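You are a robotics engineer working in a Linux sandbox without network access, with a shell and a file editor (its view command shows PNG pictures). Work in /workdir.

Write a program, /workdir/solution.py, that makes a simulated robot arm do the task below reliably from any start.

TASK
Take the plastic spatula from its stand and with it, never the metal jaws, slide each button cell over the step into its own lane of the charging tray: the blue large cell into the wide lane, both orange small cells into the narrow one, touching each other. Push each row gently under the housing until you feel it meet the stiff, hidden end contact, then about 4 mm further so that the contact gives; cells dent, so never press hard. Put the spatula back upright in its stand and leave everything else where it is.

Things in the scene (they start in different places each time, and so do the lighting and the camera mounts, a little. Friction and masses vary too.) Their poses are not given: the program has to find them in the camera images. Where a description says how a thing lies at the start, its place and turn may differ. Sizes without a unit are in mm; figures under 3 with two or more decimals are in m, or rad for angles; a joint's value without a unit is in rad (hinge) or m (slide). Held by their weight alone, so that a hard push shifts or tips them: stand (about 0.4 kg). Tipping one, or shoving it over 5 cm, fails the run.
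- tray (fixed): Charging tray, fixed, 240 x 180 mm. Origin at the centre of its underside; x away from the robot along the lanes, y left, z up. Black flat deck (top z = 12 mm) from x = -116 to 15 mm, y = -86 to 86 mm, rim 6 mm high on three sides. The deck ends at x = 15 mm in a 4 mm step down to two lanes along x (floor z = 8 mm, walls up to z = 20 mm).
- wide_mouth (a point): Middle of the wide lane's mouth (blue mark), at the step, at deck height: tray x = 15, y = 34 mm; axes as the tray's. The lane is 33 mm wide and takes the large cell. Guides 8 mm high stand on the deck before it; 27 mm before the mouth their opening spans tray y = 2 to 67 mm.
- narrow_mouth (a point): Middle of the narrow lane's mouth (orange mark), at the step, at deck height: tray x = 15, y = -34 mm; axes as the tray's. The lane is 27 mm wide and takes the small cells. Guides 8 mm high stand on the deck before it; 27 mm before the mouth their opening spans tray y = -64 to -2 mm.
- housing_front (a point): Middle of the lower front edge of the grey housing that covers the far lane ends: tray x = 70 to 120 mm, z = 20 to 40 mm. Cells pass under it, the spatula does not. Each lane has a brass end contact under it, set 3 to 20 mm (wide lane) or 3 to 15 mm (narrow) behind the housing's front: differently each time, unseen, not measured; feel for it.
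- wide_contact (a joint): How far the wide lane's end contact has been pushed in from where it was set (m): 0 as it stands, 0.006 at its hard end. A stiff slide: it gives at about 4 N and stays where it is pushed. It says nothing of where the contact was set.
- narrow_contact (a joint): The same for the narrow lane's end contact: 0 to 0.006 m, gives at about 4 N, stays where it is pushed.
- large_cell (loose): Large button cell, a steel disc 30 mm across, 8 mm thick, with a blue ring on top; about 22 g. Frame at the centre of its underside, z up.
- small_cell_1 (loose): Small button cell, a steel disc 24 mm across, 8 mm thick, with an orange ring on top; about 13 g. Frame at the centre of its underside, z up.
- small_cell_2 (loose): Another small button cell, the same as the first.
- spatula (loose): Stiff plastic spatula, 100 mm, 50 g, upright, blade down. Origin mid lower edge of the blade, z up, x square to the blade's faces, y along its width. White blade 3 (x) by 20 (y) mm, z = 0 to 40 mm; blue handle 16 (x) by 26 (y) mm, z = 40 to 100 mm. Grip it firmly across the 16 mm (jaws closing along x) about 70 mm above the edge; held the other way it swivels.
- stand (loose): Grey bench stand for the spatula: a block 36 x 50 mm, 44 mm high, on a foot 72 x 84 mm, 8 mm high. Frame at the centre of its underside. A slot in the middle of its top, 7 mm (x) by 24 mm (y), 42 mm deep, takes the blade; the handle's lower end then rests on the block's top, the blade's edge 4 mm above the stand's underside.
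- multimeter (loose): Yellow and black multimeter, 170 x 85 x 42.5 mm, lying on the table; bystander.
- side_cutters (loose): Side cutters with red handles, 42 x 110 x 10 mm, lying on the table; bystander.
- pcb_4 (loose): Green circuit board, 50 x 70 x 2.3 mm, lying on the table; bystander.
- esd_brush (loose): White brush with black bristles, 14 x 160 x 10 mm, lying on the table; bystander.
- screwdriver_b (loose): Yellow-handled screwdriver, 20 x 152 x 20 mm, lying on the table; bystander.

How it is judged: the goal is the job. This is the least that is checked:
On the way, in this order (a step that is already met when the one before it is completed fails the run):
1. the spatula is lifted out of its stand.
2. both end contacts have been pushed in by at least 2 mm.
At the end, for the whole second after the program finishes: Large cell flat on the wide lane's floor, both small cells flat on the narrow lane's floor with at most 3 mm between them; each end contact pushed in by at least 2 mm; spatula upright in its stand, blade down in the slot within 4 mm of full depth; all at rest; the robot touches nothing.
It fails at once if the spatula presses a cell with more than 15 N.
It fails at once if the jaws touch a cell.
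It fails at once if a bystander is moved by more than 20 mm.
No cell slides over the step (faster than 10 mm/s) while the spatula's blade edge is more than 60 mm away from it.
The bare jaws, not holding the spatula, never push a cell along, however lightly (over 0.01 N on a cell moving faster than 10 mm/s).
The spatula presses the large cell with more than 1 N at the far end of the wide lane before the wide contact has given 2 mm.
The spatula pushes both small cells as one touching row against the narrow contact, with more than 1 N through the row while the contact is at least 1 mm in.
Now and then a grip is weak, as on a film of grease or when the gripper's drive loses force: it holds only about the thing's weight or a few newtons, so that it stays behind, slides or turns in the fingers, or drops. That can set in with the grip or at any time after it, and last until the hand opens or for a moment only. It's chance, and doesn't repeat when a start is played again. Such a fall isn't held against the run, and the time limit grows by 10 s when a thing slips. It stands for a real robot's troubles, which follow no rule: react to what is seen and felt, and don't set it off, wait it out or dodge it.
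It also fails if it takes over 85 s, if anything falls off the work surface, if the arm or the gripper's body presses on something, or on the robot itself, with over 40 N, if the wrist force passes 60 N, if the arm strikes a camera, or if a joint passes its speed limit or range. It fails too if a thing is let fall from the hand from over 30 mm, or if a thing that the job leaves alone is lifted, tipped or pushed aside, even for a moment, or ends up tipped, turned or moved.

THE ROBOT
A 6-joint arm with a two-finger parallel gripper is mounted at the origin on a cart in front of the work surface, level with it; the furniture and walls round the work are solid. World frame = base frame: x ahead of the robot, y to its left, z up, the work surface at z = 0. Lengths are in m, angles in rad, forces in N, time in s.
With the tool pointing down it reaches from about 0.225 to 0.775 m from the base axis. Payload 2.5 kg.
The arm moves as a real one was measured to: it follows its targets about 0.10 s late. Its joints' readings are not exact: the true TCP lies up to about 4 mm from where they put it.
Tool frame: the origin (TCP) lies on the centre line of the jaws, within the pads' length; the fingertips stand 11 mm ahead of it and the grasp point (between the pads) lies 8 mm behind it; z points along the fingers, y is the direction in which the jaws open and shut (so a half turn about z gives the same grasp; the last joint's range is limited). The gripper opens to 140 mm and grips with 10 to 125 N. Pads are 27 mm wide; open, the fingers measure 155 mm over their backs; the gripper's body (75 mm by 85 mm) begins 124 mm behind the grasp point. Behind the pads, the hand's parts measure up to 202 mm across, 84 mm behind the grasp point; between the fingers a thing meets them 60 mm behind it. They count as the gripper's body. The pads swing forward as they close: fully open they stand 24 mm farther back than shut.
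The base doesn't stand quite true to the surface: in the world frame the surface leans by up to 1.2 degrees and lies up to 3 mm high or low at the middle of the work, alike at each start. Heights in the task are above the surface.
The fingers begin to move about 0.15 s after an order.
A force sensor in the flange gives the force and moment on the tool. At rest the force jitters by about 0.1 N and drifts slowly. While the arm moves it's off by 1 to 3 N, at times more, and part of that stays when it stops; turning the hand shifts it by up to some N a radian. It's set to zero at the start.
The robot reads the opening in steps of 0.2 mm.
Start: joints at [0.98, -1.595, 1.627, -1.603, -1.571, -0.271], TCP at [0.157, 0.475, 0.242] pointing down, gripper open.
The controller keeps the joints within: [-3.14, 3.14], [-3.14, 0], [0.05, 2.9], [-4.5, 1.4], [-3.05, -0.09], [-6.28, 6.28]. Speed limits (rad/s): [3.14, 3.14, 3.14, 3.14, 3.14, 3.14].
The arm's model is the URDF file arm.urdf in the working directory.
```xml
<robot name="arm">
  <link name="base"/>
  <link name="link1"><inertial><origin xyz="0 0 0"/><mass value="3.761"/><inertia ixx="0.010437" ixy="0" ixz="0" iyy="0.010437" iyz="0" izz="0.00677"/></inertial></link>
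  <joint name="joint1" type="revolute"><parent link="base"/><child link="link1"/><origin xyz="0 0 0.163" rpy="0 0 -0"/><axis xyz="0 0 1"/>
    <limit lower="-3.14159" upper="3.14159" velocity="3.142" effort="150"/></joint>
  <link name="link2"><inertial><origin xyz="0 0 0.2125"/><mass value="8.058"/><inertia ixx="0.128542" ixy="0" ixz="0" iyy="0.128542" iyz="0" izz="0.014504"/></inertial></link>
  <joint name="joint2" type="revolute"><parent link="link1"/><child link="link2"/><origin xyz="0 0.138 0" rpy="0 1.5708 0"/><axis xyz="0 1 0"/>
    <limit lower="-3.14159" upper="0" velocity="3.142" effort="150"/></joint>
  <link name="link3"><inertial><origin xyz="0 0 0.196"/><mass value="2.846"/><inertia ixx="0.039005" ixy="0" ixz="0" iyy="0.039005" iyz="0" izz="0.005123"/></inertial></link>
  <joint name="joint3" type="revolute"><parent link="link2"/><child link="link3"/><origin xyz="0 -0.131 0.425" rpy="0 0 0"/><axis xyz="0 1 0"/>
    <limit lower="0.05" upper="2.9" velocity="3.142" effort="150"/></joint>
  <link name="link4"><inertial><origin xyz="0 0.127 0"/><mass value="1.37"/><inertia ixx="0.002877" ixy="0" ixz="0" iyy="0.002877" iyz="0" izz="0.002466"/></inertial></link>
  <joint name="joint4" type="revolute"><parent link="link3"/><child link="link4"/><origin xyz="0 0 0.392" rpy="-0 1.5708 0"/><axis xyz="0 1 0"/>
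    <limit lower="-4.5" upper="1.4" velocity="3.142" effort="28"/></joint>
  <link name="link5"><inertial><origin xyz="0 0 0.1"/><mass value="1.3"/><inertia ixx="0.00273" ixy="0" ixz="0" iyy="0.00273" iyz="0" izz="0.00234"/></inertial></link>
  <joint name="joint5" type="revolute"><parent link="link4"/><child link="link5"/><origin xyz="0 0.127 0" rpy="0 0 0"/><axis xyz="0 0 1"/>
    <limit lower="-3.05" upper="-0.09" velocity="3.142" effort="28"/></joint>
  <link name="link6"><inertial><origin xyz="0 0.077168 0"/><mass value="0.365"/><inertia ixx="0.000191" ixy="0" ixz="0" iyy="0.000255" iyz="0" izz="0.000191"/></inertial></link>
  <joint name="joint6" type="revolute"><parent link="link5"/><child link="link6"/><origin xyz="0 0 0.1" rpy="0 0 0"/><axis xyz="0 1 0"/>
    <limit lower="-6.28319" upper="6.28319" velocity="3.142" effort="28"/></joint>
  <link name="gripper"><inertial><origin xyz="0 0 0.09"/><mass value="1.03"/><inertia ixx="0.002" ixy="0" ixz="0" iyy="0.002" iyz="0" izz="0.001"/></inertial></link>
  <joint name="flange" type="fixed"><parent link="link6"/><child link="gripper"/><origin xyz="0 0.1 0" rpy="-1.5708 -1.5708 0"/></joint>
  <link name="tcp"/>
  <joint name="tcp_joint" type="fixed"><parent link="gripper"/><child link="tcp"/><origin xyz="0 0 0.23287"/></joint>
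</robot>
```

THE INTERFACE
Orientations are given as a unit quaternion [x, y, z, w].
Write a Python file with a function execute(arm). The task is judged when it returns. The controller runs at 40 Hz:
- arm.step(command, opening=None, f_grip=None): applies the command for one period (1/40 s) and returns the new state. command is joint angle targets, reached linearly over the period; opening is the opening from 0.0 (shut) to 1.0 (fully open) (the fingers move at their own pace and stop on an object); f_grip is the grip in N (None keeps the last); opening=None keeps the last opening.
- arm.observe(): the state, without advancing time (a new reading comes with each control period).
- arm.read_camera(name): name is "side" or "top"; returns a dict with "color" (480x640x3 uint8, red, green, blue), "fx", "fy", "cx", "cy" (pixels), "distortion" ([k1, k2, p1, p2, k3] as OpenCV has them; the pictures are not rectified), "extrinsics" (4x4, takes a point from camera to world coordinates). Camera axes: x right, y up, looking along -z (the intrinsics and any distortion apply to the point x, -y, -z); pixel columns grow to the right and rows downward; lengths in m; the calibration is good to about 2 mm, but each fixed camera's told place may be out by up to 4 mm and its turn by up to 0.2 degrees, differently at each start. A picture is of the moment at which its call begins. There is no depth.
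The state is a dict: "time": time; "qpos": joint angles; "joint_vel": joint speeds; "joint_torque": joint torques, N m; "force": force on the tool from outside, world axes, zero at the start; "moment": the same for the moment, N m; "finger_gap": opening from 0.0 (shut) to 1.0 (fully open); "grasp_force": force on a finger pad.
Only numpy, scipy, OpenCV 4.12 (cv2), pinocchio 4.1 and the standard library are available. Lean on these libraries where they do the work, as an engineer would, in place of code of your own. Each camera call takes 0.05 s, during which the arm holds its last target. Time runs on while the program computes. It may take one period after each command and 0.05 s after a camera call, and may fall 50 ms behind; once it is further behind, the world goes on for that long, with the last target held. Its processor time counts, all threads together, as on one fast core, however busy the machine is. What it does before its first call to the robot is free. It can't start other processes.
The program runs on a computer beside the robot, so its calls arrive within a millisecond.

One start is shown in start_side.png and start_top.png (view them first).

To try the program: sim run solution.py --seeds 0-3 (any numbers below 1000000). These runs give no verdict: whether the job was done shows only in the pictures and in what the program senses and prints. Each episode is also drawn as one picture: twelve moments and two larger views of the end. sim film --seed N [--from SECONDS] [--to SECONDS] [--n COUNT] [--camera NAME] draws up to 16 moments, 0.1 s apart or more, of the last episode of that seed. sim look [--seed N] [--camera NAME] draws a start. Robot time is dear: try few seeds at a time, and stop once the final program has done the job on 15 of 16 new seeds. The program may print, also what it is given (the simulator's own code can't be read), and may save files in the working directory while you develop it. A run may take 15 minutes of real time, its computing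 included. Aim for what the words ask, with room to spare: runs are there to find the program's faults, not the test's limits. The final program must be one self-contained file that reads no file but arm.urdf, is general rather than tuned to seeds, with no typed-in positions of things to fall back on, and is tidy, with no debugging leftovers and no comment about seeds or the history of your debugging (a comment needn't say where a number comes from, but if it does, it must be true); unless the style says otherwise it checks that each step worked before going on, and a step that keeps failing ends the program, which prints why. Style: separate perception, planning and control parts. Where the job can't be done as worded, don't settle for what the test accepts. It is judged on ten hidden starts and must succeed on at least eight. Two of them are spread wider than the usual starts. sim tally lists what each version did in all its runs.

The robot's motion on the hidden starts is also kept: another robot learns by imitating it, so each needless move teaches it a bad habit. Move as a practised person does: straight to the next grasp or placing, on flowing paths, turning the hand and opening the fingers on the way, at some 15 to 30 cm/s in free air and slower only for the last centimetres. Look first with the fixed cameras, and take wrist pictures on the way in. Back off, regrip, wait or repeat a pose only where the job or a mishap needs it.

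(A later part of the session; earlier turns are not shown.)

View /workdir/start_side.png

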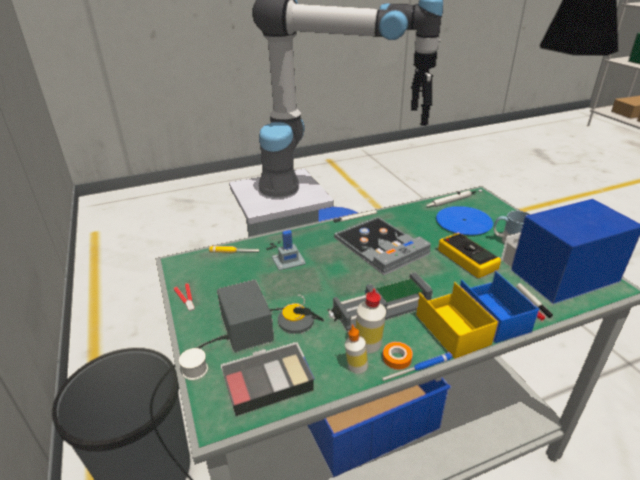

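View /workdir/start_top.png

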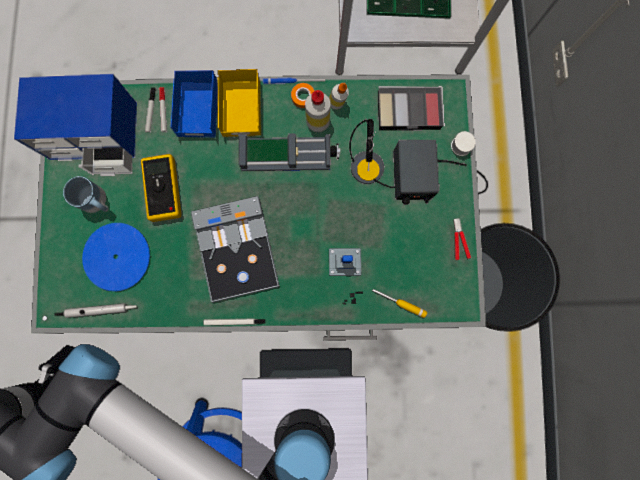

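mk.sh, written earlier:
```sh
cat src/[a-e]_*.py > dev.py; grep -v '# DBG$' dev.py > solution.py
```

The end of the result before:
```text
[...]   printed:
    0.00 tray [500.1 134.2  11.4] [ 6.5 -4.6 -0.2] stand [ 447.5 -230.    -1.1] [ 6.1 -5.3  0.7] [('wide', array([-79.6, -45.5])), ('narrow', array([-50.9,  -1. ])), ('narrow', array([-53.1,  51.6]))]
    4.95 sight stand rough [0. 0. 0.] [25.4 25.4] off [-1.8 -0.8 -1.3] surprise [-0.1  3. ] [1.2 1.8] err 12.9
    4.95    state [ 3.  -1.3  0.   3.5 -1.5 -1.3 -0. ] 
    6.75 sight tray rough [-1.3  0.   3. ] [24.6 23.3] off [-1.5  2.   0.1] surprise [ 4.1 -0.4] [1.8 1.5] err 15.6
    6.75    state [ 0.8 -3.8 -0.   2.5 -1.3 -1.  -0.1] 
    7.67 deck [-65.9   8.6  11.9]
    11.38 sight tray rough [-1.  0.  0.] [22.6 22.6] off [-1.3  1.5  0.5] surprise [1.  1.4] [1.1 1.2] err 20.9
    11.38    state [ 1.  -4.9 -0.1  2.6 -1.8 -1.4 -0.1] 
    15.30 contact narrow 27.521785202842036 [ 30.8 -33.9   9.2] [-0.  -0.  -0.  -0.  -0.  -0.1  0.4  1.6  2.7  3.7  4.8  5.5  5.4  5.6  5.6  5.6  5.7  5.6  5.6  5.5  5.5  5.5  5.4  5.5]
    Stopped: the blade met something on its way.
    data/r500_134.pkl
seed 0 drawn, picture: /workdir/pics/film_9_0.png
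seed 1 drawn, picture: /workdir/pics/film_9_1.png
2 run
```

```bash
cd /workdir; python - <<'E'
s=open('src/e_job.py').read()
s=s.replace('''        self.pressed.add(lane)
''','''        self.pressed.add(lane)
        robot.recoil(-1.5 * MM * along)
        robot.wait(0.3, lambda: resistance() < 1)
''')
open('src/e_job.py','w').write(s)
E
sh mk.sh; sed 's/^PRESS = 4/PRESS = 9/; s/return self.face_on_tray(to_pose(robot.target))\[0\] > self.contact_x/return forces[-1]>7.5 or self.face_on_tray(to_pose(robot.target))[0] > self.contact_x/; s/limit=9.0/limit=12/; s/forces\[-24:\]/forces[-34:]/' dev.py > exp.py; sim run exp.py --seeds 1
```

```text
seed 1: ran (21.67 s, 0.27 s of it while the program computed)
  peaks (forces smoothed over 0.04 s; joint_speed as a share of its limit): {'wrist_N': 6.54, 'joint_speed': 0.6}
  printed:
    0.00 tray [500.1 134.2  11.4] [ 6.5 -4.6 -0.2] stand [ 447.5 -230.    -1.1] [ 6.1 -5.3  0.7] [('wide', array([-79.6, -45.5])), ('narrow', array([-50.9,  -1. ])), ('narrow', array([-53.1,  51.6]))]
    4.97 sight stand rough [0. 0. 0.] [23.5 23.5] off [-1.7 -0.7 -1.2] surprise [-0.  3.] [1.2 1.8] err 13.0
    4.97    state [ 3.  -1.3  0.   3.5 -1.5 -1.2 -0. ] 
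    6.77 sight tray rough [-1.2  0.   3. ] [22.5 21.3] off [-1.4  2.2 -0. ] surprise [ 4.1 -0.5] [1.8 1.5] err 15.7
    6.77    state [ 0.7 -3.7  0.   2.5 -1.2 -0.9 -0.1] 
    7.69 deck [-65.9   8.6  11.9]
    11.39 sight tray rough [-0.9  0.   0. ] [22.6 22.6] off [-1.   1.4  0.4] surprise [1.1 1.4] [1.1 1.2] err 21.2
    11.39    state [ 1.  -4.8 -0.1  2.6 -1.6 -1.3 -0.1] 
    15.59 contact narrow 27.503011697664064 [ 34.4 -33.9   9.1] [0.  0.  0.  0.  0.  0.  1.3 2.4 3.4 4.5 5.6 5.5 5.7 5.6 5.6 5.7 5.6 5.6 5.6 5.6 5.6 5.5 5.6 5.6 5.6 5.6 5.6 5.6 5.6 5.6 5.6 6.2 7.8 8.9]
    16.82 sight tray rough [-1.3 15.  18. ] [25.5 15.5] off [-3.6  7.1 15.9] surprise [2.  4.9] [1.3 1.2] err 20.7
    16.82    state [ 1.  -5.3 -0.1  2.7 -2.  -3.1  4. ] slipped
    Stopped: the blade met something on its way.
    data/r500_134.pkl
seed 1 drawn, picture: /workdir/pics/film_10_1.png
1 run
```

```bash
cd /workdir; cat > show.py <<'E'
import sys,pickle; from plot import plot
exec(open('src/a_head.py').read()+open('src/b_see.py').read())
D=pickle.load(open('data/%s.pkl'%sys.argv[1],'rb')); L=D['log']
if len(sys.argv)>2: L=L[(L[:,0]>float(sys.argv[2]))&(L[:,0]<float(sys.argv[3]))]
v=np.r_[0,np.linalg.norm(np.diff(L[:,7:10],axis=0),axis=1)/np.diff(L[:,0])]
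plot(L[:,0],[('speed',v),('z',L[:,[3,9]].clip(0,.16)*1e3),('ang',L[:,10:13]*57.3),('F',L[:,13:16]),('M/L',np.c_[-L[:,17],L[:,16]]/.295),('gap',L[:,19].clip(0,30)*1e3 if 0 else (L[:,19]*1e3).clip(0,30)),('grip',L[:,20])],H=150)
o=[]
for n,t,H,s in D['shots']:
    p=Picture(s); c=H[:3,3]-(0,0,.04) if n=='side' and t>0 else np.array([.5,.1,0])
    u,v=p.project(c).astype(int); r=40 if n=='side' and t>0 else 80; v=max(v,r)
    im=cv2.resize(p.rgb[v-r:v+r,u-r:u+r].astype('u1'),(320,320),interpolation=2); cv2.putText(im,'%.1f'%t,(4,16),0,.6,(255,255,0),2); o.append(im)
for a,b in D['dbg']: o.append(np.hstack([cv2.resize(x.clip(0,255).astype('u1'),(160,320),interpolation=0) for x in (a,b)]))
o+=[o[0]*0]*(-len(o)%5)
cv2.imwrite('m.png',np.vstack([np.hstack(o[i:i+5]) for i in range(0,len(o),5)])[...,::-1])
E
python show.py r500_134
```

View /workdir/m.png

View /workdir/z.png

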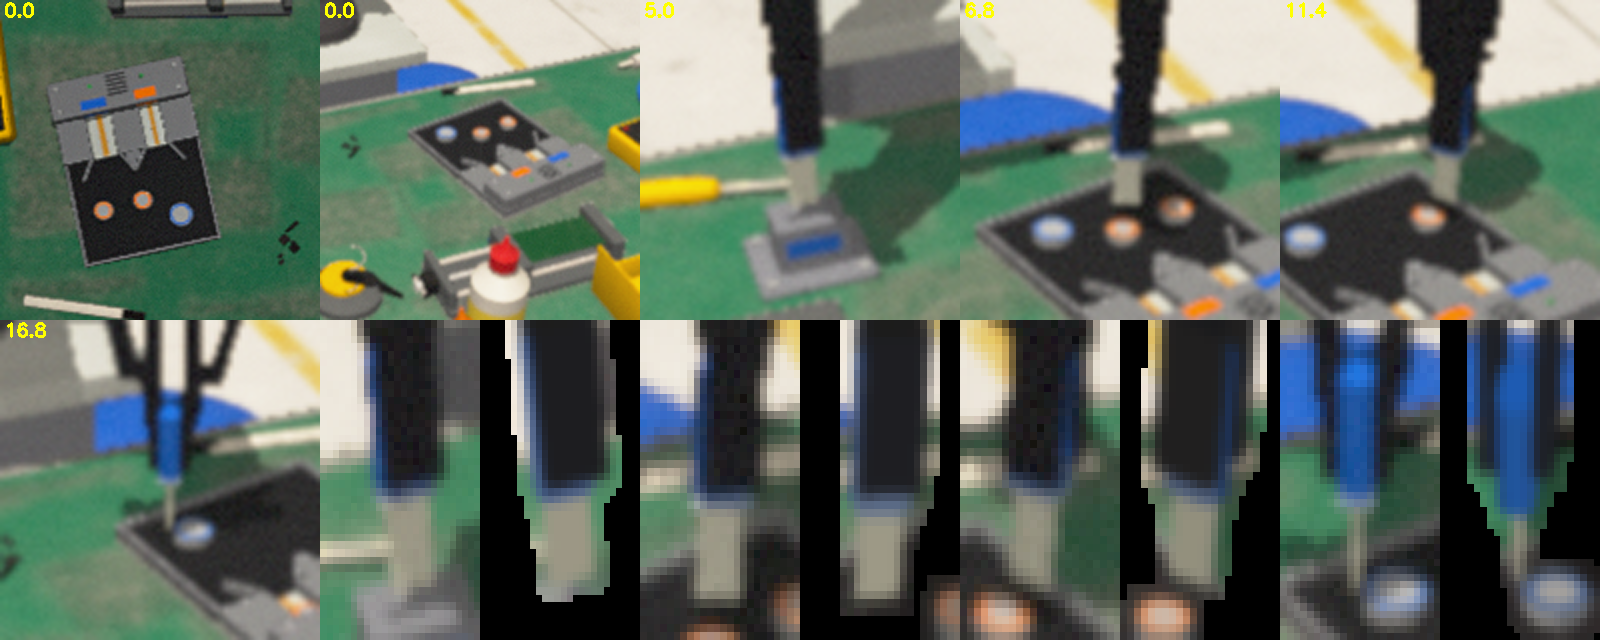

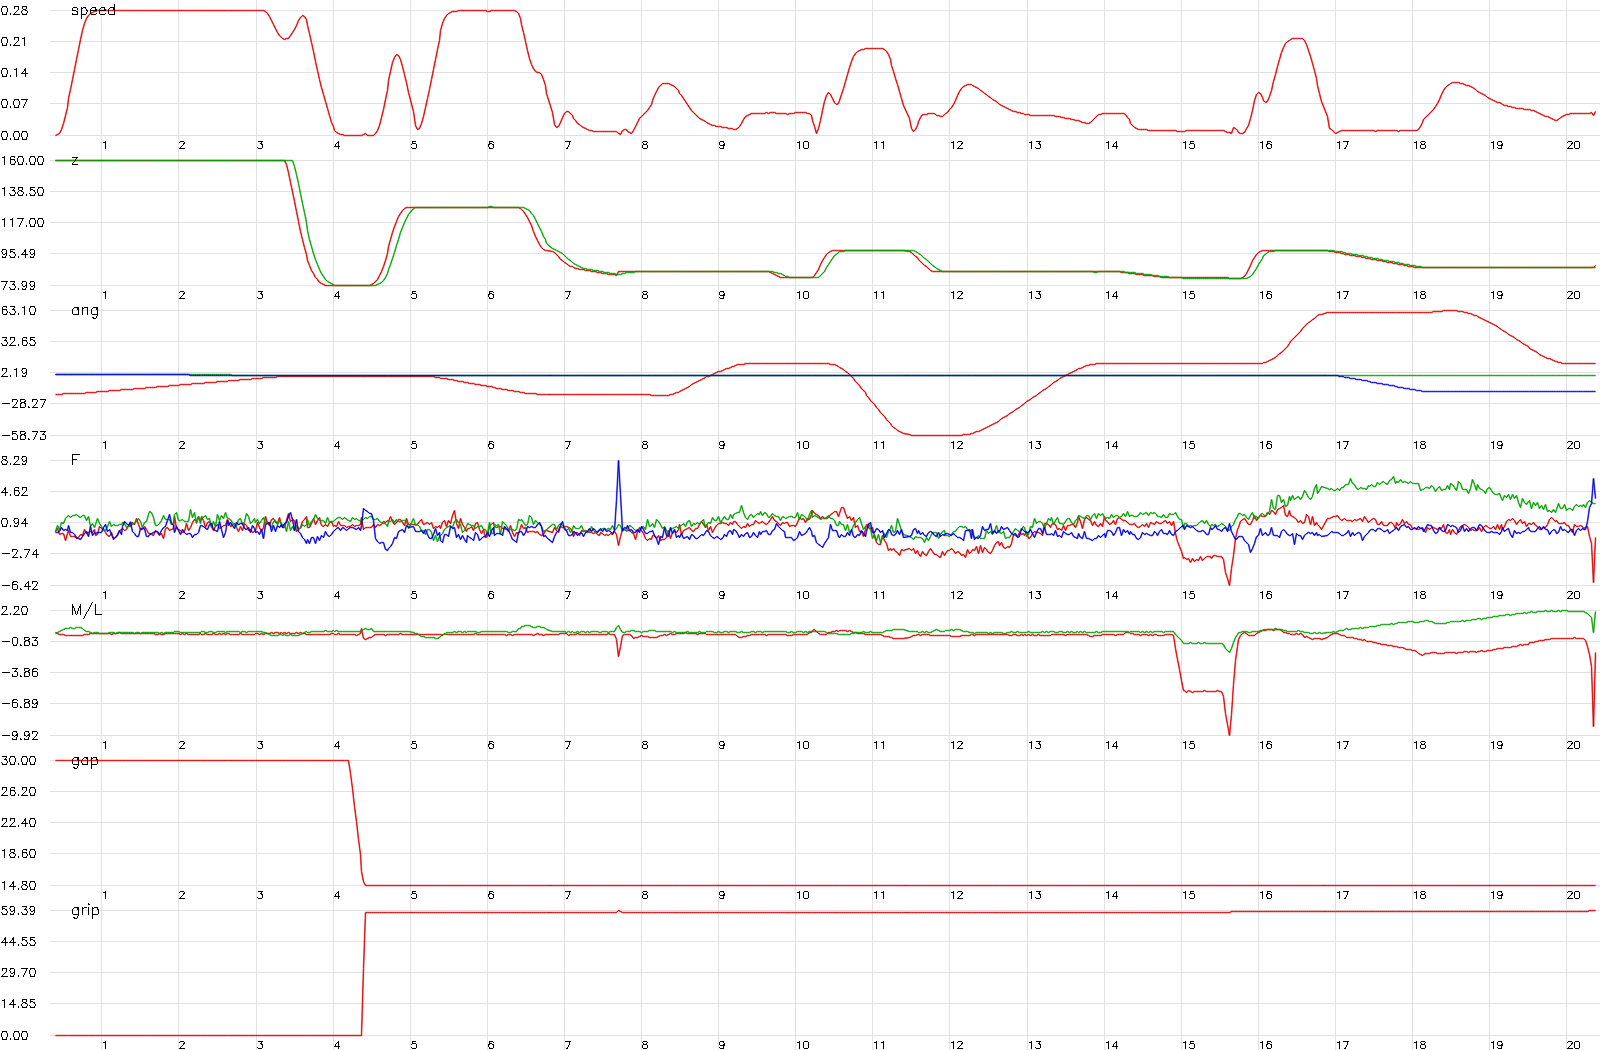

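```bash
cd /workdir; python - <<'E'
import pickle,numpy as np
L=pickle.load(open('data/r500_134.pkl','rb'))['log']
a=L[(L[:,0]>14.4)&(L[:,0]<14.85)].mean(0); b=L[(L[:,0]>15.1)&(L[:,0]<15.5)].mean(0); print((b-a)[13:19])
s=open('src/b_see.py').read()
i=s.index('def search_grip');j=s.index('def sight_spatula')
s=s[:i]+'''def spatula_evidence(picture, backdrop, window):
    """For each pixel, from -1 to 1: does it show the blade, and does it show the handle?"""
    now, before = picture.rgb[window], backdrop[window]
    shade = np.clip((now * before).sum(2) / ((before ** 2).sum(2) + 1), 0.5, 1.1)
    changed = np.clip(np.linalg.norm(now - before * shade[..., None], axis=2) / 25, 0, 1)
    grey = (np.ptp(now, axis=2) < 0.22 * now.max(2)) & (now.max(2) > 65)
    return np.array([np.where(grey, changed, -1), np.where(blueness(now) > 0.2, changed, -1)])


def search_grip(side, backdrop, hand, offset):
    """A rough offset of the spatula in the hand that suits the picture clearly better, or None."""
    corner = np.maximum(np.round(side.project(hand[:3, 3])).astype(int) - (55, 20), 0)
    evidence = spatula_evidence(side, backdrop, np.s_[corner[1]:corner[1] + 80, corner[0]:corner[0] + 110])
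    fingers = side.project(apply(hand, corners_of(FINGERS[0] + FINGERS[1]) * (1.2, 1.2, 1.1))) - corner
    for layer in evidence:
        cv2.fillConvexPoly(layer, cv2.convexHull(np.round(fingers).astype(np.int32)), 0)

    slide, swivel = (a.reshape(-1, 1) for a in np.meshgrid(np.arange(-15, 55, 3) * MM,
                                                           np.radians(np.arange(-76, 77, 4))))
    y, z = (a.ravel() * MM for a in np.meshgrid([-6, 0, 6], np.arange(4, 100, 8)))
    across = np.dstack([0 * swivel, np.cos(swivel), np.sin(swivel)]) @ hand[:3, :3].T
    up = np.dstack([0 * swivel, -np.sin(swivel), np.cos(swivel)]) @ hand[:3, :3].T
    points = (apply(hand, (0, offset[0], 0)) - slide[..., None] * hand[:3, 2]
              + y[:, None] * across + (z[:, None] - GRIP_HEIGHT) * up)
    u, v = np.moveaxis(np.round(side.project(points) - corner).astype(int), -1, 0)
    is_handle = z > 40 * MM
    votes = evidence[is_handle.astype(int), v.clip(0, evidence.shape[1] - 1), u.clip(0, evidence.shape[2] - 1)]
    sight = np.cross(*side.axes(hand[:3, 3]))
    shown = (np.abs(hand[:3, 0] @ sight) * np.where(is_handle, 26, 20)
             + np.abs(across @ sight) * np.where(is_handle, 16, 3))
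    area = (votes * shown).sum(1) * 8 / 3  # in square mm
    near = ((np.abs(slide - offset[1]) < 7 * MM) & (np.abs(swivel - offset[2]) < 0.15))[:, 0]
    best = area.argmax()
    search_grip.score = area[best], area[near].max()  # DBG
    if area[best] < area[near].max(initial=-np.inf) + 170:
        return None
    return np.array([offset[0], slide[best, 0], swivel[best, 0]])


'''+s[j:]
s=s.replace("np.vstack([corners for corners, _, _ in faces])","corners_of(faces)").replace("np.vstack([corners for corners, _, _ in part])","corners_of(part)")
s=s.replace("np.diag(np.array([1, 1, 0.8, 1, 1, 0, 0]) * MM)","np.diag(np.array([2, 2, 0.8, 2, 2, 0, 0]) * MM)").replace("+= (2.5 * MM) ** 2","+= (2 * MM) ** 2")
open('src/b_see.py','w').write(s)
s=open('src/a_head.py').read()
s=s.replace("def cell_faces","def corners_of(faces):\n    return np.vstack([corners for corners, _, _ in faces])\n\n\ndef cell_faces")
open('src/a_head.py','w').write(s)
s=open('src/e_job.py').read()
s=s.replace('''        start = search_grip(side, self.backdrop, view, belief.offset[0])
        rough = start  # DBG
        moved = np.any(np.abs(start - belief.offset)[1:] > (10 * MM, 0.22))
        if not moved:
            start = belief.offset
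''','''        found = search_grip(side, self.backdrop, view, belief.offset)
        moved = found is not None
        start = found if moved else belief.offset
        rough = start  # DBG
''')
s=s.replace("np.inf) + PRESS","np.inf) + FLEX + PRESS").replace("farthest + PRESS + 3 * MM","farthest + FLEX + PRESS + 3 * MM")
s=s.replace("points = timed(path, speed)","points = timed(path, speed, METRIC / (1, 1, 1, 2, 1, 1))")
open('src/e_job.py','w').write(s)
s=open('src/c_plan.py').read()
i=s.index('def timed');j=s.index('def wall_dist')
s=s[:i]+s[i:j].replace("METRIC","metric").replace("def timed(path, speed)","def timed(path, speed, metric=METRIC)")+s[j:]
s=s.replace("TIGHTEST_TURN = ","FLEX = 0.9 * MM  # of arm and grip, from first feeling an end contact until it gives\nTIGHTEST_TURN = ")
open('src/c_plan.py','w').write(s)
E
sh mk.sh; sim run dev.py --seeds 0-3
```

```text
[-4.04060658 -1.12106419  0.51937532 -0.32889753  1.60927232 -0.0332874 ]
seed 0: ran (25.0 s, 0.25 s of it while the program computed)
  peaks (forces smoothed over 0.04 s; joint_speed as a share of its limit): {'wrist_N': 6.49, 'joint_speed': 0.42}
  printed:
    0.00 tray [534.1 191.  -12.3] [-3.3  2.3  0.1] stand [ 488.8 -143.3    7.7] [-3.3  1.3 -0.2] [('wide', array([-51.5,  46.5])), ('narrow', array([-81.9, -45.5])), ('narrow', array([-58.9,   3.5]))]
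    4.72 sight stand rough [0. 0. 0.] [653.7 628.9] off [ 1.   0.3 -0.3] surprise [2.7 0.8] [1.6 1.8] err 11.2
    4.72    state [-1.1  0.   0.  -2.3  0.   0.9 -0.1] 
    6.70 sight tray rough [ 0.9 -0.1  0. ] [709.4 709.4] off [-0.7  1.5  1.2] surprise [3.2 1.8] [2.8 1.8] err 11.9
    6.70    state [-1.5 -4.  -0.3 -2.3 -0.4  0.5 -0.1] 
    7.58 deck [-72.   52.9  12.4]
    11.18 contact wide 53.067980926547236 [57.4 34.1  9.2] [-0.  -0.1 -0.   0.   2.1  3.3  4.6  5.7  5.8  5.7  5.7  5.7  5.7  5.7  5.7  5.7  5.7  5.7  5.7  5.6  5.5  5.5  5.6  5.6]
    12.40 sight tray rough [ 0.5 -0.1  0. ] [671.8 671.8] off [ 1.5  1.1 -0.1] surprise [-0.   1.2] [1.2 1.3] err 23.4
    12.40    state [-0.2 -4.3  0.  -2.2 -0.   0.9 -0.1] 
    15.75 sight tray rough [ 0.9 -0.1  0. ] [710.6 710.6] off [-1.2  1.8 -0.2] surprise [ 0.3 -0.4] [1.1 1.2] err 12.8
    15.75    state [-0.6 -4.6  0.  -2.2 -0.4  0.5 -0.1] 
    19.20 contact narrow 31.733111354218774 [ 35.9 -34.    9.2] [ 0.   0.  -0.   0.2  1.8  2.9  4.1  5.2  5.5  5.8  5.7  5.7  5.7  5.6  5.7  5.7  5.7  5.7  5.7  5.6  5.6  5.5  5.6  5.6]
    21.05 sight stand rough [ 0.5 -0.1  0. ] [659.8 659.8] off [ 1.3  1.2 -0.2] surprise [1.4 0.3] [1.1 1.2] err 11.1
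    21.05    state [-0.5 -4.5  0.1 -2.7 -0.6  0.6 -0.1] 
    22.68 seat 0.0 0.0 0.046766930834760134
    data/r534_191.pkl
seed 1: ran (27.08 s, 0.31 s of it while the program computed)
  peaks (forces smoothed over 0.04 s; joint_speed as a share of its limit): {'wrist_N': 16.6, 'joint_speed': 0.6}
  printed:
    0.00 tray [500.1 134.2  11.4] [ 6.5 -4.6 -0.2] stand [ 447.5 -230.    -1.1] [ 6.1 -5.3  0.7] [('wide', array([-79.6, -45.5])), ('narrow', array([-50.9,  -1. ])), ('narrow', array([-53.1,  51.6]))]
    5.01 sight stand rough [0. 0. 0.] [644.5 644.5] off [-1.8 -0.7 -1.1] surprise [0. 3.] [1.2 1.9] err 13.2
    5.01    state [ 1.8 -0.8  0.   3.6 -1.6 -1.3 -0. ] 
    6.81 sight tray rough [-1.3 -0.   0. ] [680.9 680.9] off [-1.2  4.7  0.3] surprise [ 4.6 -2.4] [2.8 1.8] err 17.0
    6.81    state [-2.5 -3.   0.4  3.  -1.1 -0.9 -0. ] 
    7.36 deck [-64.6   8.7  15.3]
    10.76 sight tray rough [-0.9  0.2  0. ] [615.3 615.3] off [-2.3  4.1  1. ] surprise [0.8 1.5] [1.2 1.3] err 21.9
    10.76    state [ 1.1 -6.   3.4  3.7 -1.9 -1.6  0.2] 
    14.23 contact narrow 27.62901979920745 [ 31.7 -34.    9.1] [0.  0.1 0.  0.1 1.  2.1 3.1 4.1 5.2 5.6 5.5 5.7 5.7 5.6 5.7 5.7 5.7 5.7 5.7 5.6 5.5 5.6 5.5 5.6]
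    15.38 sight tray rough [-1.6  0.2  0. ] [191.1 190.8] off [-4.4  2.6 -0.2] surprise [0.1 0.2] [1.3 1.3] err 18.8
    15.38    state [ 1.1 -6.3  3.4  3.7 -2.2 -1.9  0.2] 
    19.26 contact wide 46.08178291043744 [50.2 34.   9.1] [-0.1 -0.  -0.1 -0.   1.3  2.6  3.7  4.8  5.6  5.6  5.7  5.7  5.7  5.6  5.7  5.7  5.7  5.7  5.7  5.6  5.6  5.5  5.5  5.6]
    21.48 sight stand rough [-1.9  0.2  0. ] [686.1 686.1] off [-2.   2.9 -0.9] surprise [ 1.  -1.2] [1.1 1.2] err 13.4
    21.48    state [ 1.  -6.3  3.4  2.6 -2.4 -2.   0.2] 
    21.96 seat 0.0 0.0 43.23758323329449
    22.18 seat 0.0025 0.0 43.432986441211575
    22.43 seat -0.0025 0.0 43.39155627341028
    22.66 seat 0.0 0.0025 43.465799749247815
    22.91 seat 0.0 -0.0025 43.38538384516305
    23.16 seat 0.003 0.003 43.54317049626463
    23.48 seat -0.003 0.003 42.84679491157978
    24.76 seat -0.003 -0.003 3.768394462212568
    data/r500_134.pkl
seed 2: ran (24.43 s, 0.31 s of it while the program computed)
  peaks (forces smoothed over 0.04 s; joint_speed as a share of its limit): {'wrist_N': 7.05, 'joint_speed': 0.37}
  printed:
    0.00 tray [504.2 106.3 -10.3] [ 4.3 -2.3  0.2] stand [ 453.2 -203.8   17.9] [ 1.  -1.2 -0.3] [('wide', array([-60.7,  48.2])), ('narrow', array([-48.9, -41.8])), ('narrow', array([-74. ,  -4.7]))]
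    4.93 sight stand rough [0. 0. 0.] [631.3 631.3] off [2.1 1.2 0.9] surprise [ 4.  -3.8] [1.8 1.7] err 14.2
    4.93    state [-3.5 -0.4  0.  -7.  -0.7  1.6  0. ] 
    6.83 sight tray rough [1.6 0.  0. ] [703.5 703.5] off [1.  1.8 2. ] surprise [3.2 1.4] [2.8 1.8] err 18.7
    6.83    state [-3.7 -3.7 -0.3 -7.1 -0.8  1.6  0. ] 
    7.73 deck [-81.1  54.4  12.2]
    11.08 contact wide 49.480450932402846 [53.5 34.   9.1] [0.  0.  0.  0.  0.6 2.3 3.5 4.8 5.6 5.6 5.5 5.6 5.6 5.6 5.6 5.7 5.6 5.6 5.6 5.5 5.5 5.4 5.5 5.5]
    12.18 sight tray rough [1.6 0.  0. ] [675.4 675.4] off [ 3.7  3.  -0.4] surprise [ 0.1 -2. ] [1.2 1.3] err 15.1
    12.18    state [-4.8 -2.8 -0.1 -7.3 -0.4  2.   0. ] 
    15.28 sight tray rough [2. 0. 0.] [703.6 703.6] off [1.5 1.7 0.4] surprise [0.2 0.1] [1.1 1.2] err 27.2
    15.28    state [-4.8 -3.  -0.1 -7.3 -0.5  1.9  0. ] 
    18.71 contact narrow 31.4301131731452 [ 35.6 -34.    9.1] [ 0.  -0.   0.   0.6  2.   3.1  4.2  5.3  5.6  5.5  5.5  5.6  5.5  5.5  5.6  5.6  5.6  5.5  5.6  5.5  5.5  5.5  5.5  5.5]
    20.48 sight stand rough [1.9 0.  0. ] [641.8 641.8] off [3.  2.3 0.8] surprise [ 0.6 -0.9] [1.1 1.1] err 13.2
    20.48    state [-4.8 -2.8 -0.1 -8.  -0.5  2.1  0. ] 
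    22.11 seat 0.0 0.0 0.11104210097621914
    data/r504_106.pkl
seed 3: ran (25.12 s, 0.29 s of it while the program computed)
  peaks (forces smoothed over 0.04 s; joint_speed as a share of its limit): {'wrist_N': 6.21, 'joint_speed': 0.67}
  printed:
    0.00 tray [469.2 147.7   2.3] [ 6.1  2.7 -0.4] stand [ 432.7 -185.1   -9.3] [ 3.3  4.2 -0.6] [('wide', array([-54.4, -46.1])), ('narrow', array([-45.5,  50.2])), ('narrow', array([-63.4,  -4. ]))]
    4.79 sight stand rough [0. 0. 0.] [641.6 641.6] off [-0.4  0.8  1.2] surprise [ 0.3 -0.7] [1.1 1.9] err 9.2
    4.79    state [-0.5 -0.1  0.  -1.1 -0.2 -0.3  0. ] 
    6.49 sight tray rough [-0.3  0.   0. ] [635.1 635.1] off [0.4 3.3 1.1] surprise [ 3.  -0.9] [2.7 1.8] err 22.8
    6.49    state [-2.6 -1.6  0.2 -1.2  0.4  0.3  0. ] 
    7.42 deck [-79.8   2.6  11.8]
    10.87 sight tray rough [ 0.2 -0.   0. ] [492.2 492.2] off [ 2.3 -0.2 -0.3] surprise [1.2 2.4] [1.2 1.3] err 25.1
    10.87    state [-1.7 -3.  -0.1 -1.1  0.1  0.  -0. ] 
    14.37 contact narrow 27.569482898992447 [ 31.7 -34.    9.1] [0.  0.  0.1 0.3 1.7 2.7 3.9 5.  5.6 5.7 5.6 5.7 5.6 5.6 5.6 5.6 5.6 5.6 5.6 5.5 5.5 5.5 5.5 5.5]
    15.59 sight tray rough [ 0. -0.  0.] [163.9 138.4] off [ 4.5  3.1 -0.1] surprise [-0.3  1.3] [1.3 1.3] err 24.8
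    15.59    state [-0.9 -2.9 -0.1 -0.9  0.9  0.8  0. ] 
    19.07 contact wide 41.404058081466474 [45.7 34.   9.1] [-0.1 -0.1 -0.   0.2  2.2  3.3  4.6  5.6  5.6  5.5  5.6  5.6  5.6  5.6  5.6  5.6  5.6  5.5  5.6  5.5  5.5  5.5  5.4  5.5]
    21.17 sight stand rough [0.8 0.  0. ] [652.3 652.3] off [-0.5  1.   1.3] surprise [ 0.1 -0.7] [1.1 1.2] err 9.8
    21.17    state [-0.9 -2.9 -0.1 -1.4  0.8  0.7  0. ] 
    22.79 seat 0.0 0.0 0.0666733466924696
    data/r469_147.pkl
seed 0 drawn, picture: /workdir/pics/film_14_0.png
seed 1 drawn, picture: /workdir/pics/film_14_1.png
seed 2 drawn, picture: /workdir/pics/film_14_2.png
seed 3 drawn, picture: /workdir/pics/film_14_3.png
4 run
```

```bash
cd /workdir; python show.py r500_134; sim tally
```

View /workdir/m.png

View /workdir/z.png

```text
version 1, grab.py: 6 runs, on seeds 0-5; peak wrist force 0 N, highest fall 0 mm, largest shift of a thing to be left alone 0 mm
version 2, probe.py: 1 runs, on seeds 0; peak wrist force 5 N, highest fall 0 mm, largest shift of a thing to be left alone 0 mm
version 3, dev.py: 2 runs, on seeds 0-1; peak wrist force 6 N, highest fall 0 mm, largest shift of a thing to be left alone 0 mm
version 4, exp.py: 1 runs, on seeds 1; peak wrist force 6 N, highest fall 0 mm, largest shift of a thing to be left alone 0 mm
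version 5, dev.py: 4 runs, on seeds 0-3; peak wrist force 17 N, highest fall 0 mm, largest shift of a thing to be left alone 0 mm
The program as it stands hasn't run.
```

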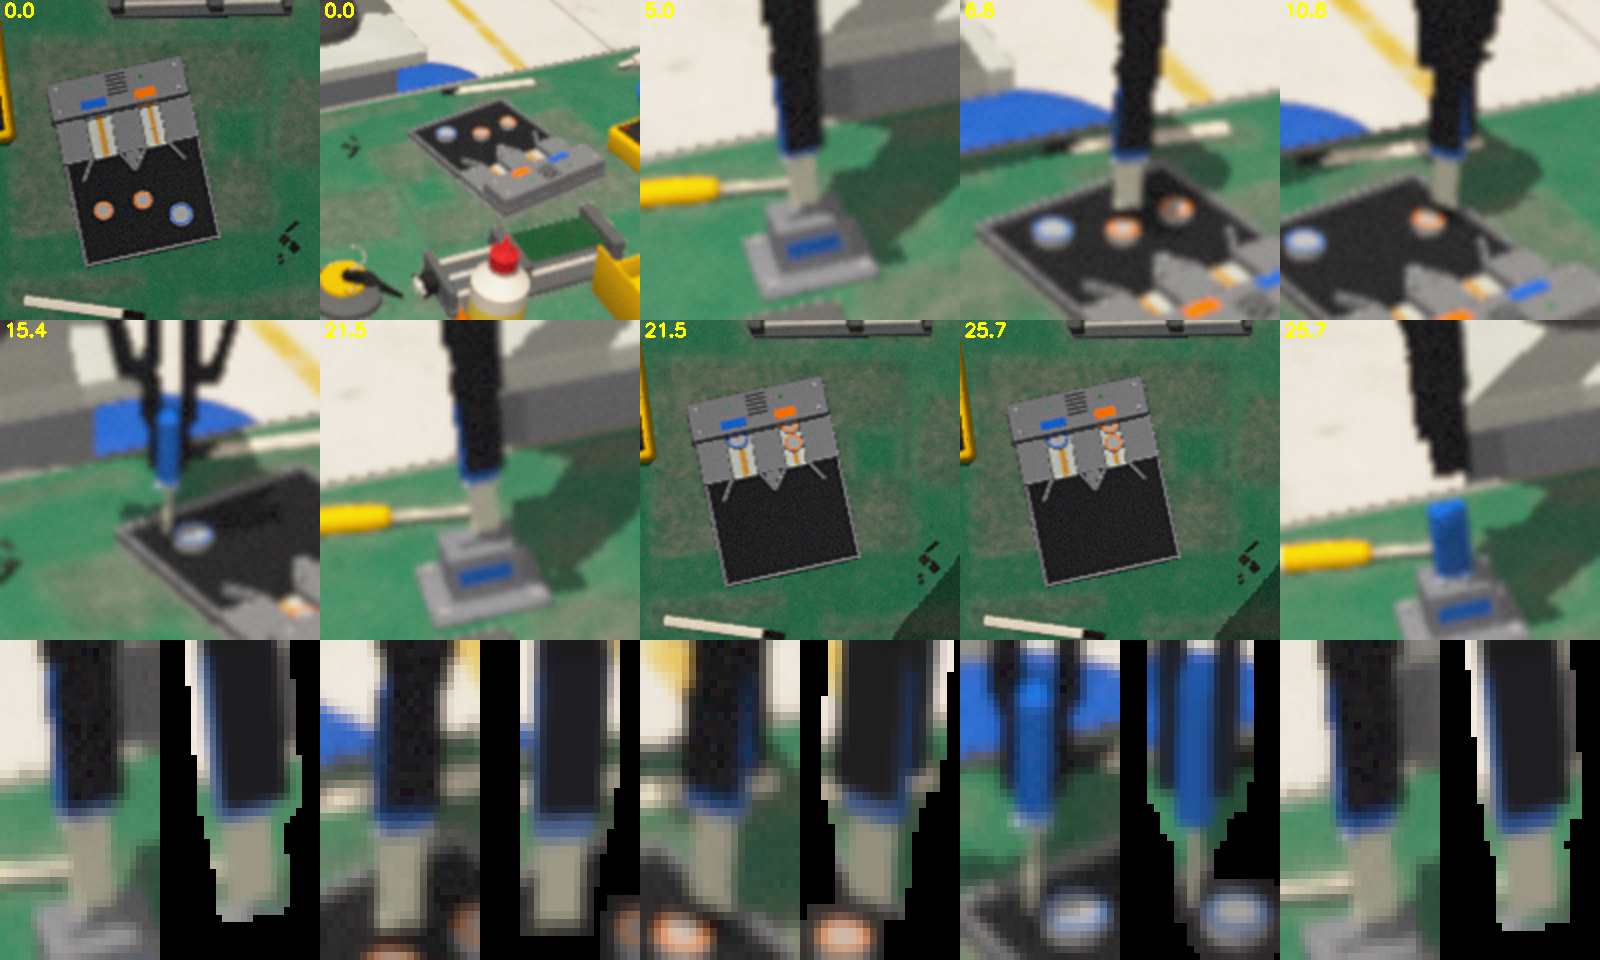

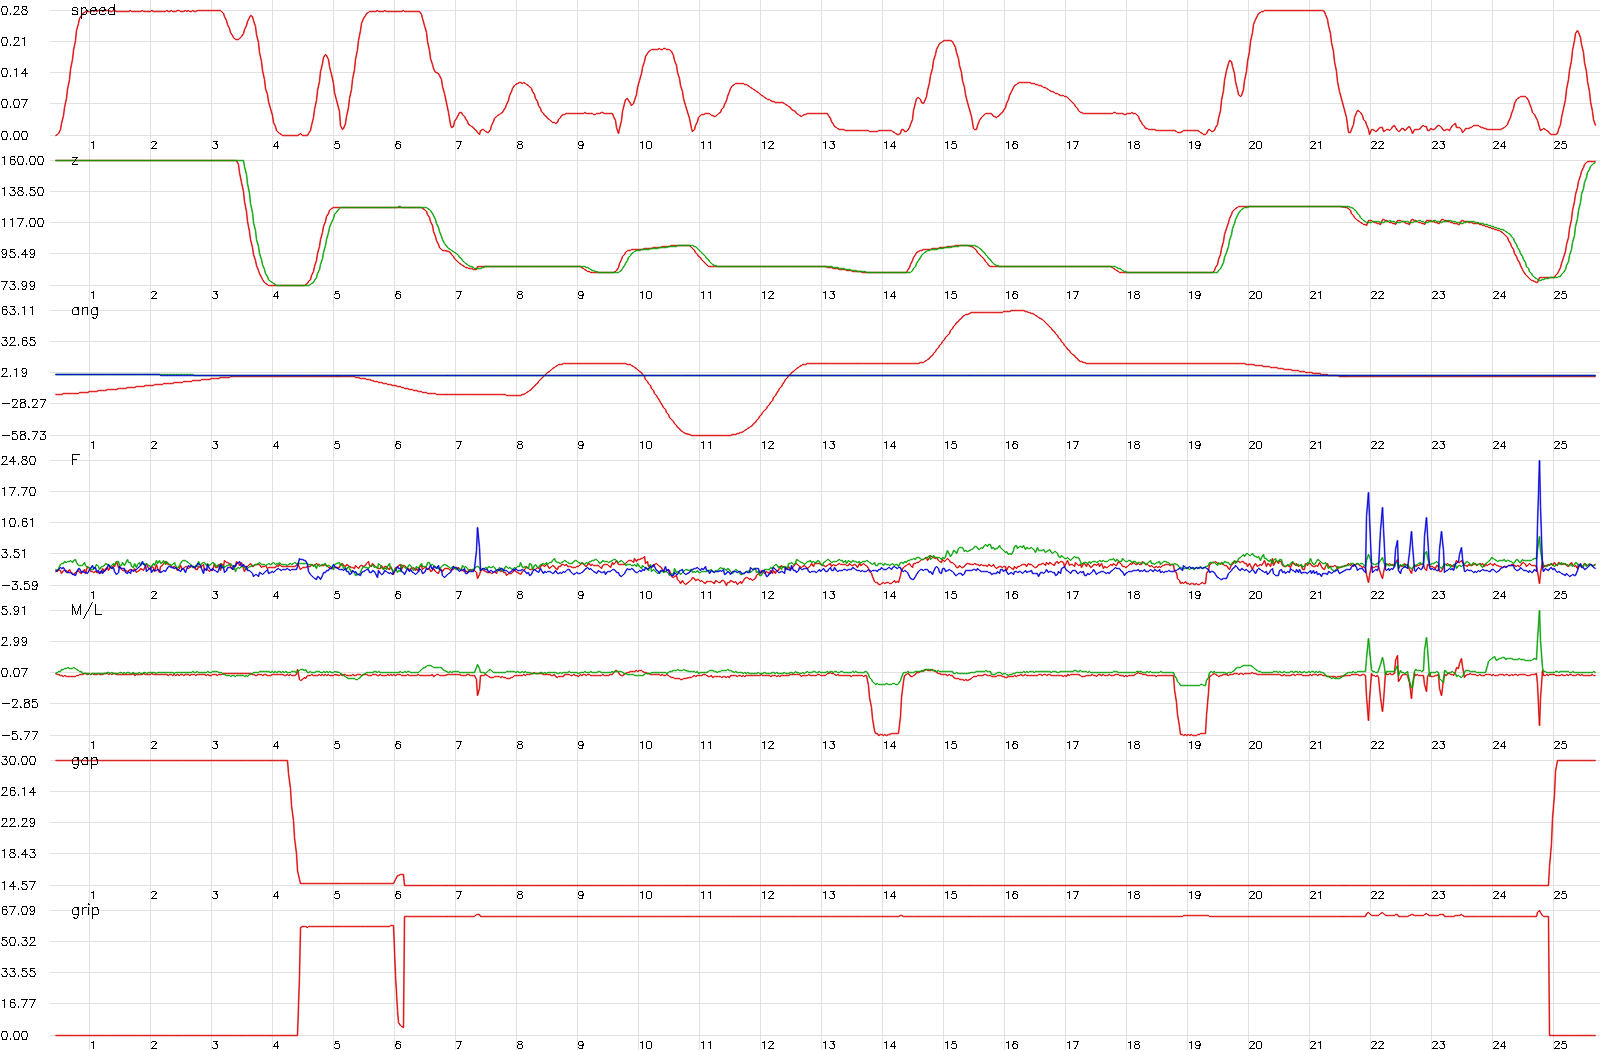

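```bash
cd /workdir; python - <<'E'
import pickle,numpy as np,glob
np.set_printoptions(precision=2,suppress=True,linewidth=250)
for f in ['r534_191','r500_134','r504_106','r469_147']:
    L=pickle.load(open('data/%s.pkl'%f,'rb'))['log']; i=np.argmax(L[:,20]>30); b=L[i-12:i-8].mean(0); w=L[i,10]
    S=L[i-7:i+16]-b; F=np.c_[-S[:,17],S[:,16]]/.395
    print(f); print(' gap',L[i-7:i+16,19]*1e3); print(' fx',F@(np.cos(w),np.sin(w))); print(' fy',F@(-np.sin(w),np.cos(w))); print(' fz',S[:,15])
L=pickle.load(open('data/r500_134.pkl','rb'))['log']; print(L[(L[:,0]>5.9)&(L[:,0]<6.3)][:,[0,19,20]].T*[[1],[1e3],[1]])
E
```

```text
r534_191
 gap [28.43 26.55 24.44 22.56 20.44 18.56 16.45 15.28 14.8  14.8  14.8  14.8  14.8  14.8  14.8  14.8  14.8  14.8  14.8  14.8  14.8  14.8  14.8 ]
 fx [-0.01 -0.07  0.09 -0.01 -1.02  0.08 -0.37  0.17 -0.03 -0.16 -0.16 -0.16  0.03 -0.02 -0.01 -0.02 -0.   -0.02  0.05 -0.01  0.01 -0.02  0.02]
 fy [-0.02  0.01 -0.02  0.01 -0.06 -0.04 -0.12 -0.15 -0.01 -0.06 -0.05 -0.01 -0.12  0.02 -0.02  0.01  0.01 -0.04  0.01 -0.02  0.   -0.03 -0.03]
 fz [ 0.28  0.06  0.13 -0.11  0.73  0.24 -0.13 -0.13  0.28  0.45  0.51  0.52 -0.11 -0.8  -1.61 -1.85 -1.81 -1.94 -2.14 -2.56 -2.56 -2.18 -1.72]
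r500_134
 gap [28.43 26.55 24.44 22.56 20.44 18.56 16.45 15.28 14.8  14.8  14.8  14.8  14.8  14.8  14.8  14.8  14.8  14.8  14.8  14.8  14.8  14.8  14.8 ]
 fx [-0.04  0.02 -0.01 -0.04 -0.04  0.03  0.4  -0.32 -0.39 -0.29 -0.2  -0.23 -0.06 -0.02 -0.03  0.02 -0.04 -0.02 -0.05 -0.    0.01 -0.02  0.  ]
 fy [-0.03 -0.    0.03  0.01  0.01  0.    0.07  0.1   0.2   0.17  0.13  0.18 -0.02 -0.04  0.03 -0.01 -0.01 -0.01  0.    0.    0.01 -0.04 -0.  ]
 fz [ 0.02 -0.18  0.13 -0.03 -0.02  0.02  0.68  2.58  2.34  2.24  2.12  2.03  1.22 -0.53 -1.12 -1.43 -1.87 -2.02 -2.33 -1.63 -1.7  -2.24 -1.25]
r504_106
 gap [28.43 26.55 24.44 22.56 20.44 18.56 16.45 15.28 14.8  14.8  14.8  14.8  14.8  14.8  14.8  14.8  14.8  14.8  14.8  14.8  14.8  14.8  14.8 ]
 fx [-0.03  0.06  0.04 -1.39  0.23  0.01 -0.24 -0.44 -0.78 -0.63 -0.63 -0.64 -0.42 -0.2  -0.05 -0.05 -0.07 -0.05 -0.01 -0.03 -0.04 -0.05 -0.06]
 fy [ 0.01  0.04 -0.05  0.2  -0.17 -0.06 -0.18  0.11  0.42  0.21  0.2   0.15 -0.04 -0.04 -0.   -0.03 -0.   -0.04 -0.01 -0.   -0.01  0.01  0.01]
 fz [ 0.2   0.21  0.29  1.45  0.55 -0.    0.12  2.47  2.79  3.04  2.85  3.04  1.87 -0.75 -0.94 -1.39 -1.46 -1.92 -2.1  -2.08 -1.83 -1.77 -1.22]
r469_147
 gap [28.43 26.55 24.44 22.56 20.44 18.56 16.45 15.28 14.8  14.8  14.8  14.8  14.8  14.8  14.8  14.8  14.8  14.8  14.8  14.8  14.8  14.8  14.8 ]
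 fx [ 0.02 -0.01  0.02 -0.04 -0.29  0.13 -0.34 -0.03 -0.72 -0.53 -0.48 -0.45 -0.21 -0.01 -0.02 -0.01 -0.04 -0.04 -0.04  0.02 -0.04 -0.01 -0.  ]
 fy [ 0.   -0.   -0.02 -0.01 -0.04 -0.02  0.    0.01  0.24  0.11  0.11  0.11  0.01 -0.02  0.04  0.04 -0.03 -0.03 -0.04 -0.   -0.05 -0.02 -0.02]
 fz [ 0.45  0.12  0.51  0.22  0.39  0.52 -0.15  2.19  2.22  2.4   2.42  2.46  1.48 -0.62 -0.85 -1.34 -1.43 -1.63 -1.53 -2.5  -2.34 -1.79 -1.26]
[[ 5.91  5.93  5.96  5.98  6.01  6.03  6.06  6.08  6.11  6.13  6.16  6.18  6.21  6.23  6.26  6.28]
 [14.8  14.8  14.8  14.8  15.28 15.74 15.74 15.98 15.98 15.98 14.57 14.57 14.57 14.57 14.57 14.57]
 [58.26 59.26 59.31 59.31 32.44 13.32  6.9   5.21  4.73  4.44 63.94 63.93 63.93 63.93 63.93 63.93]]
```

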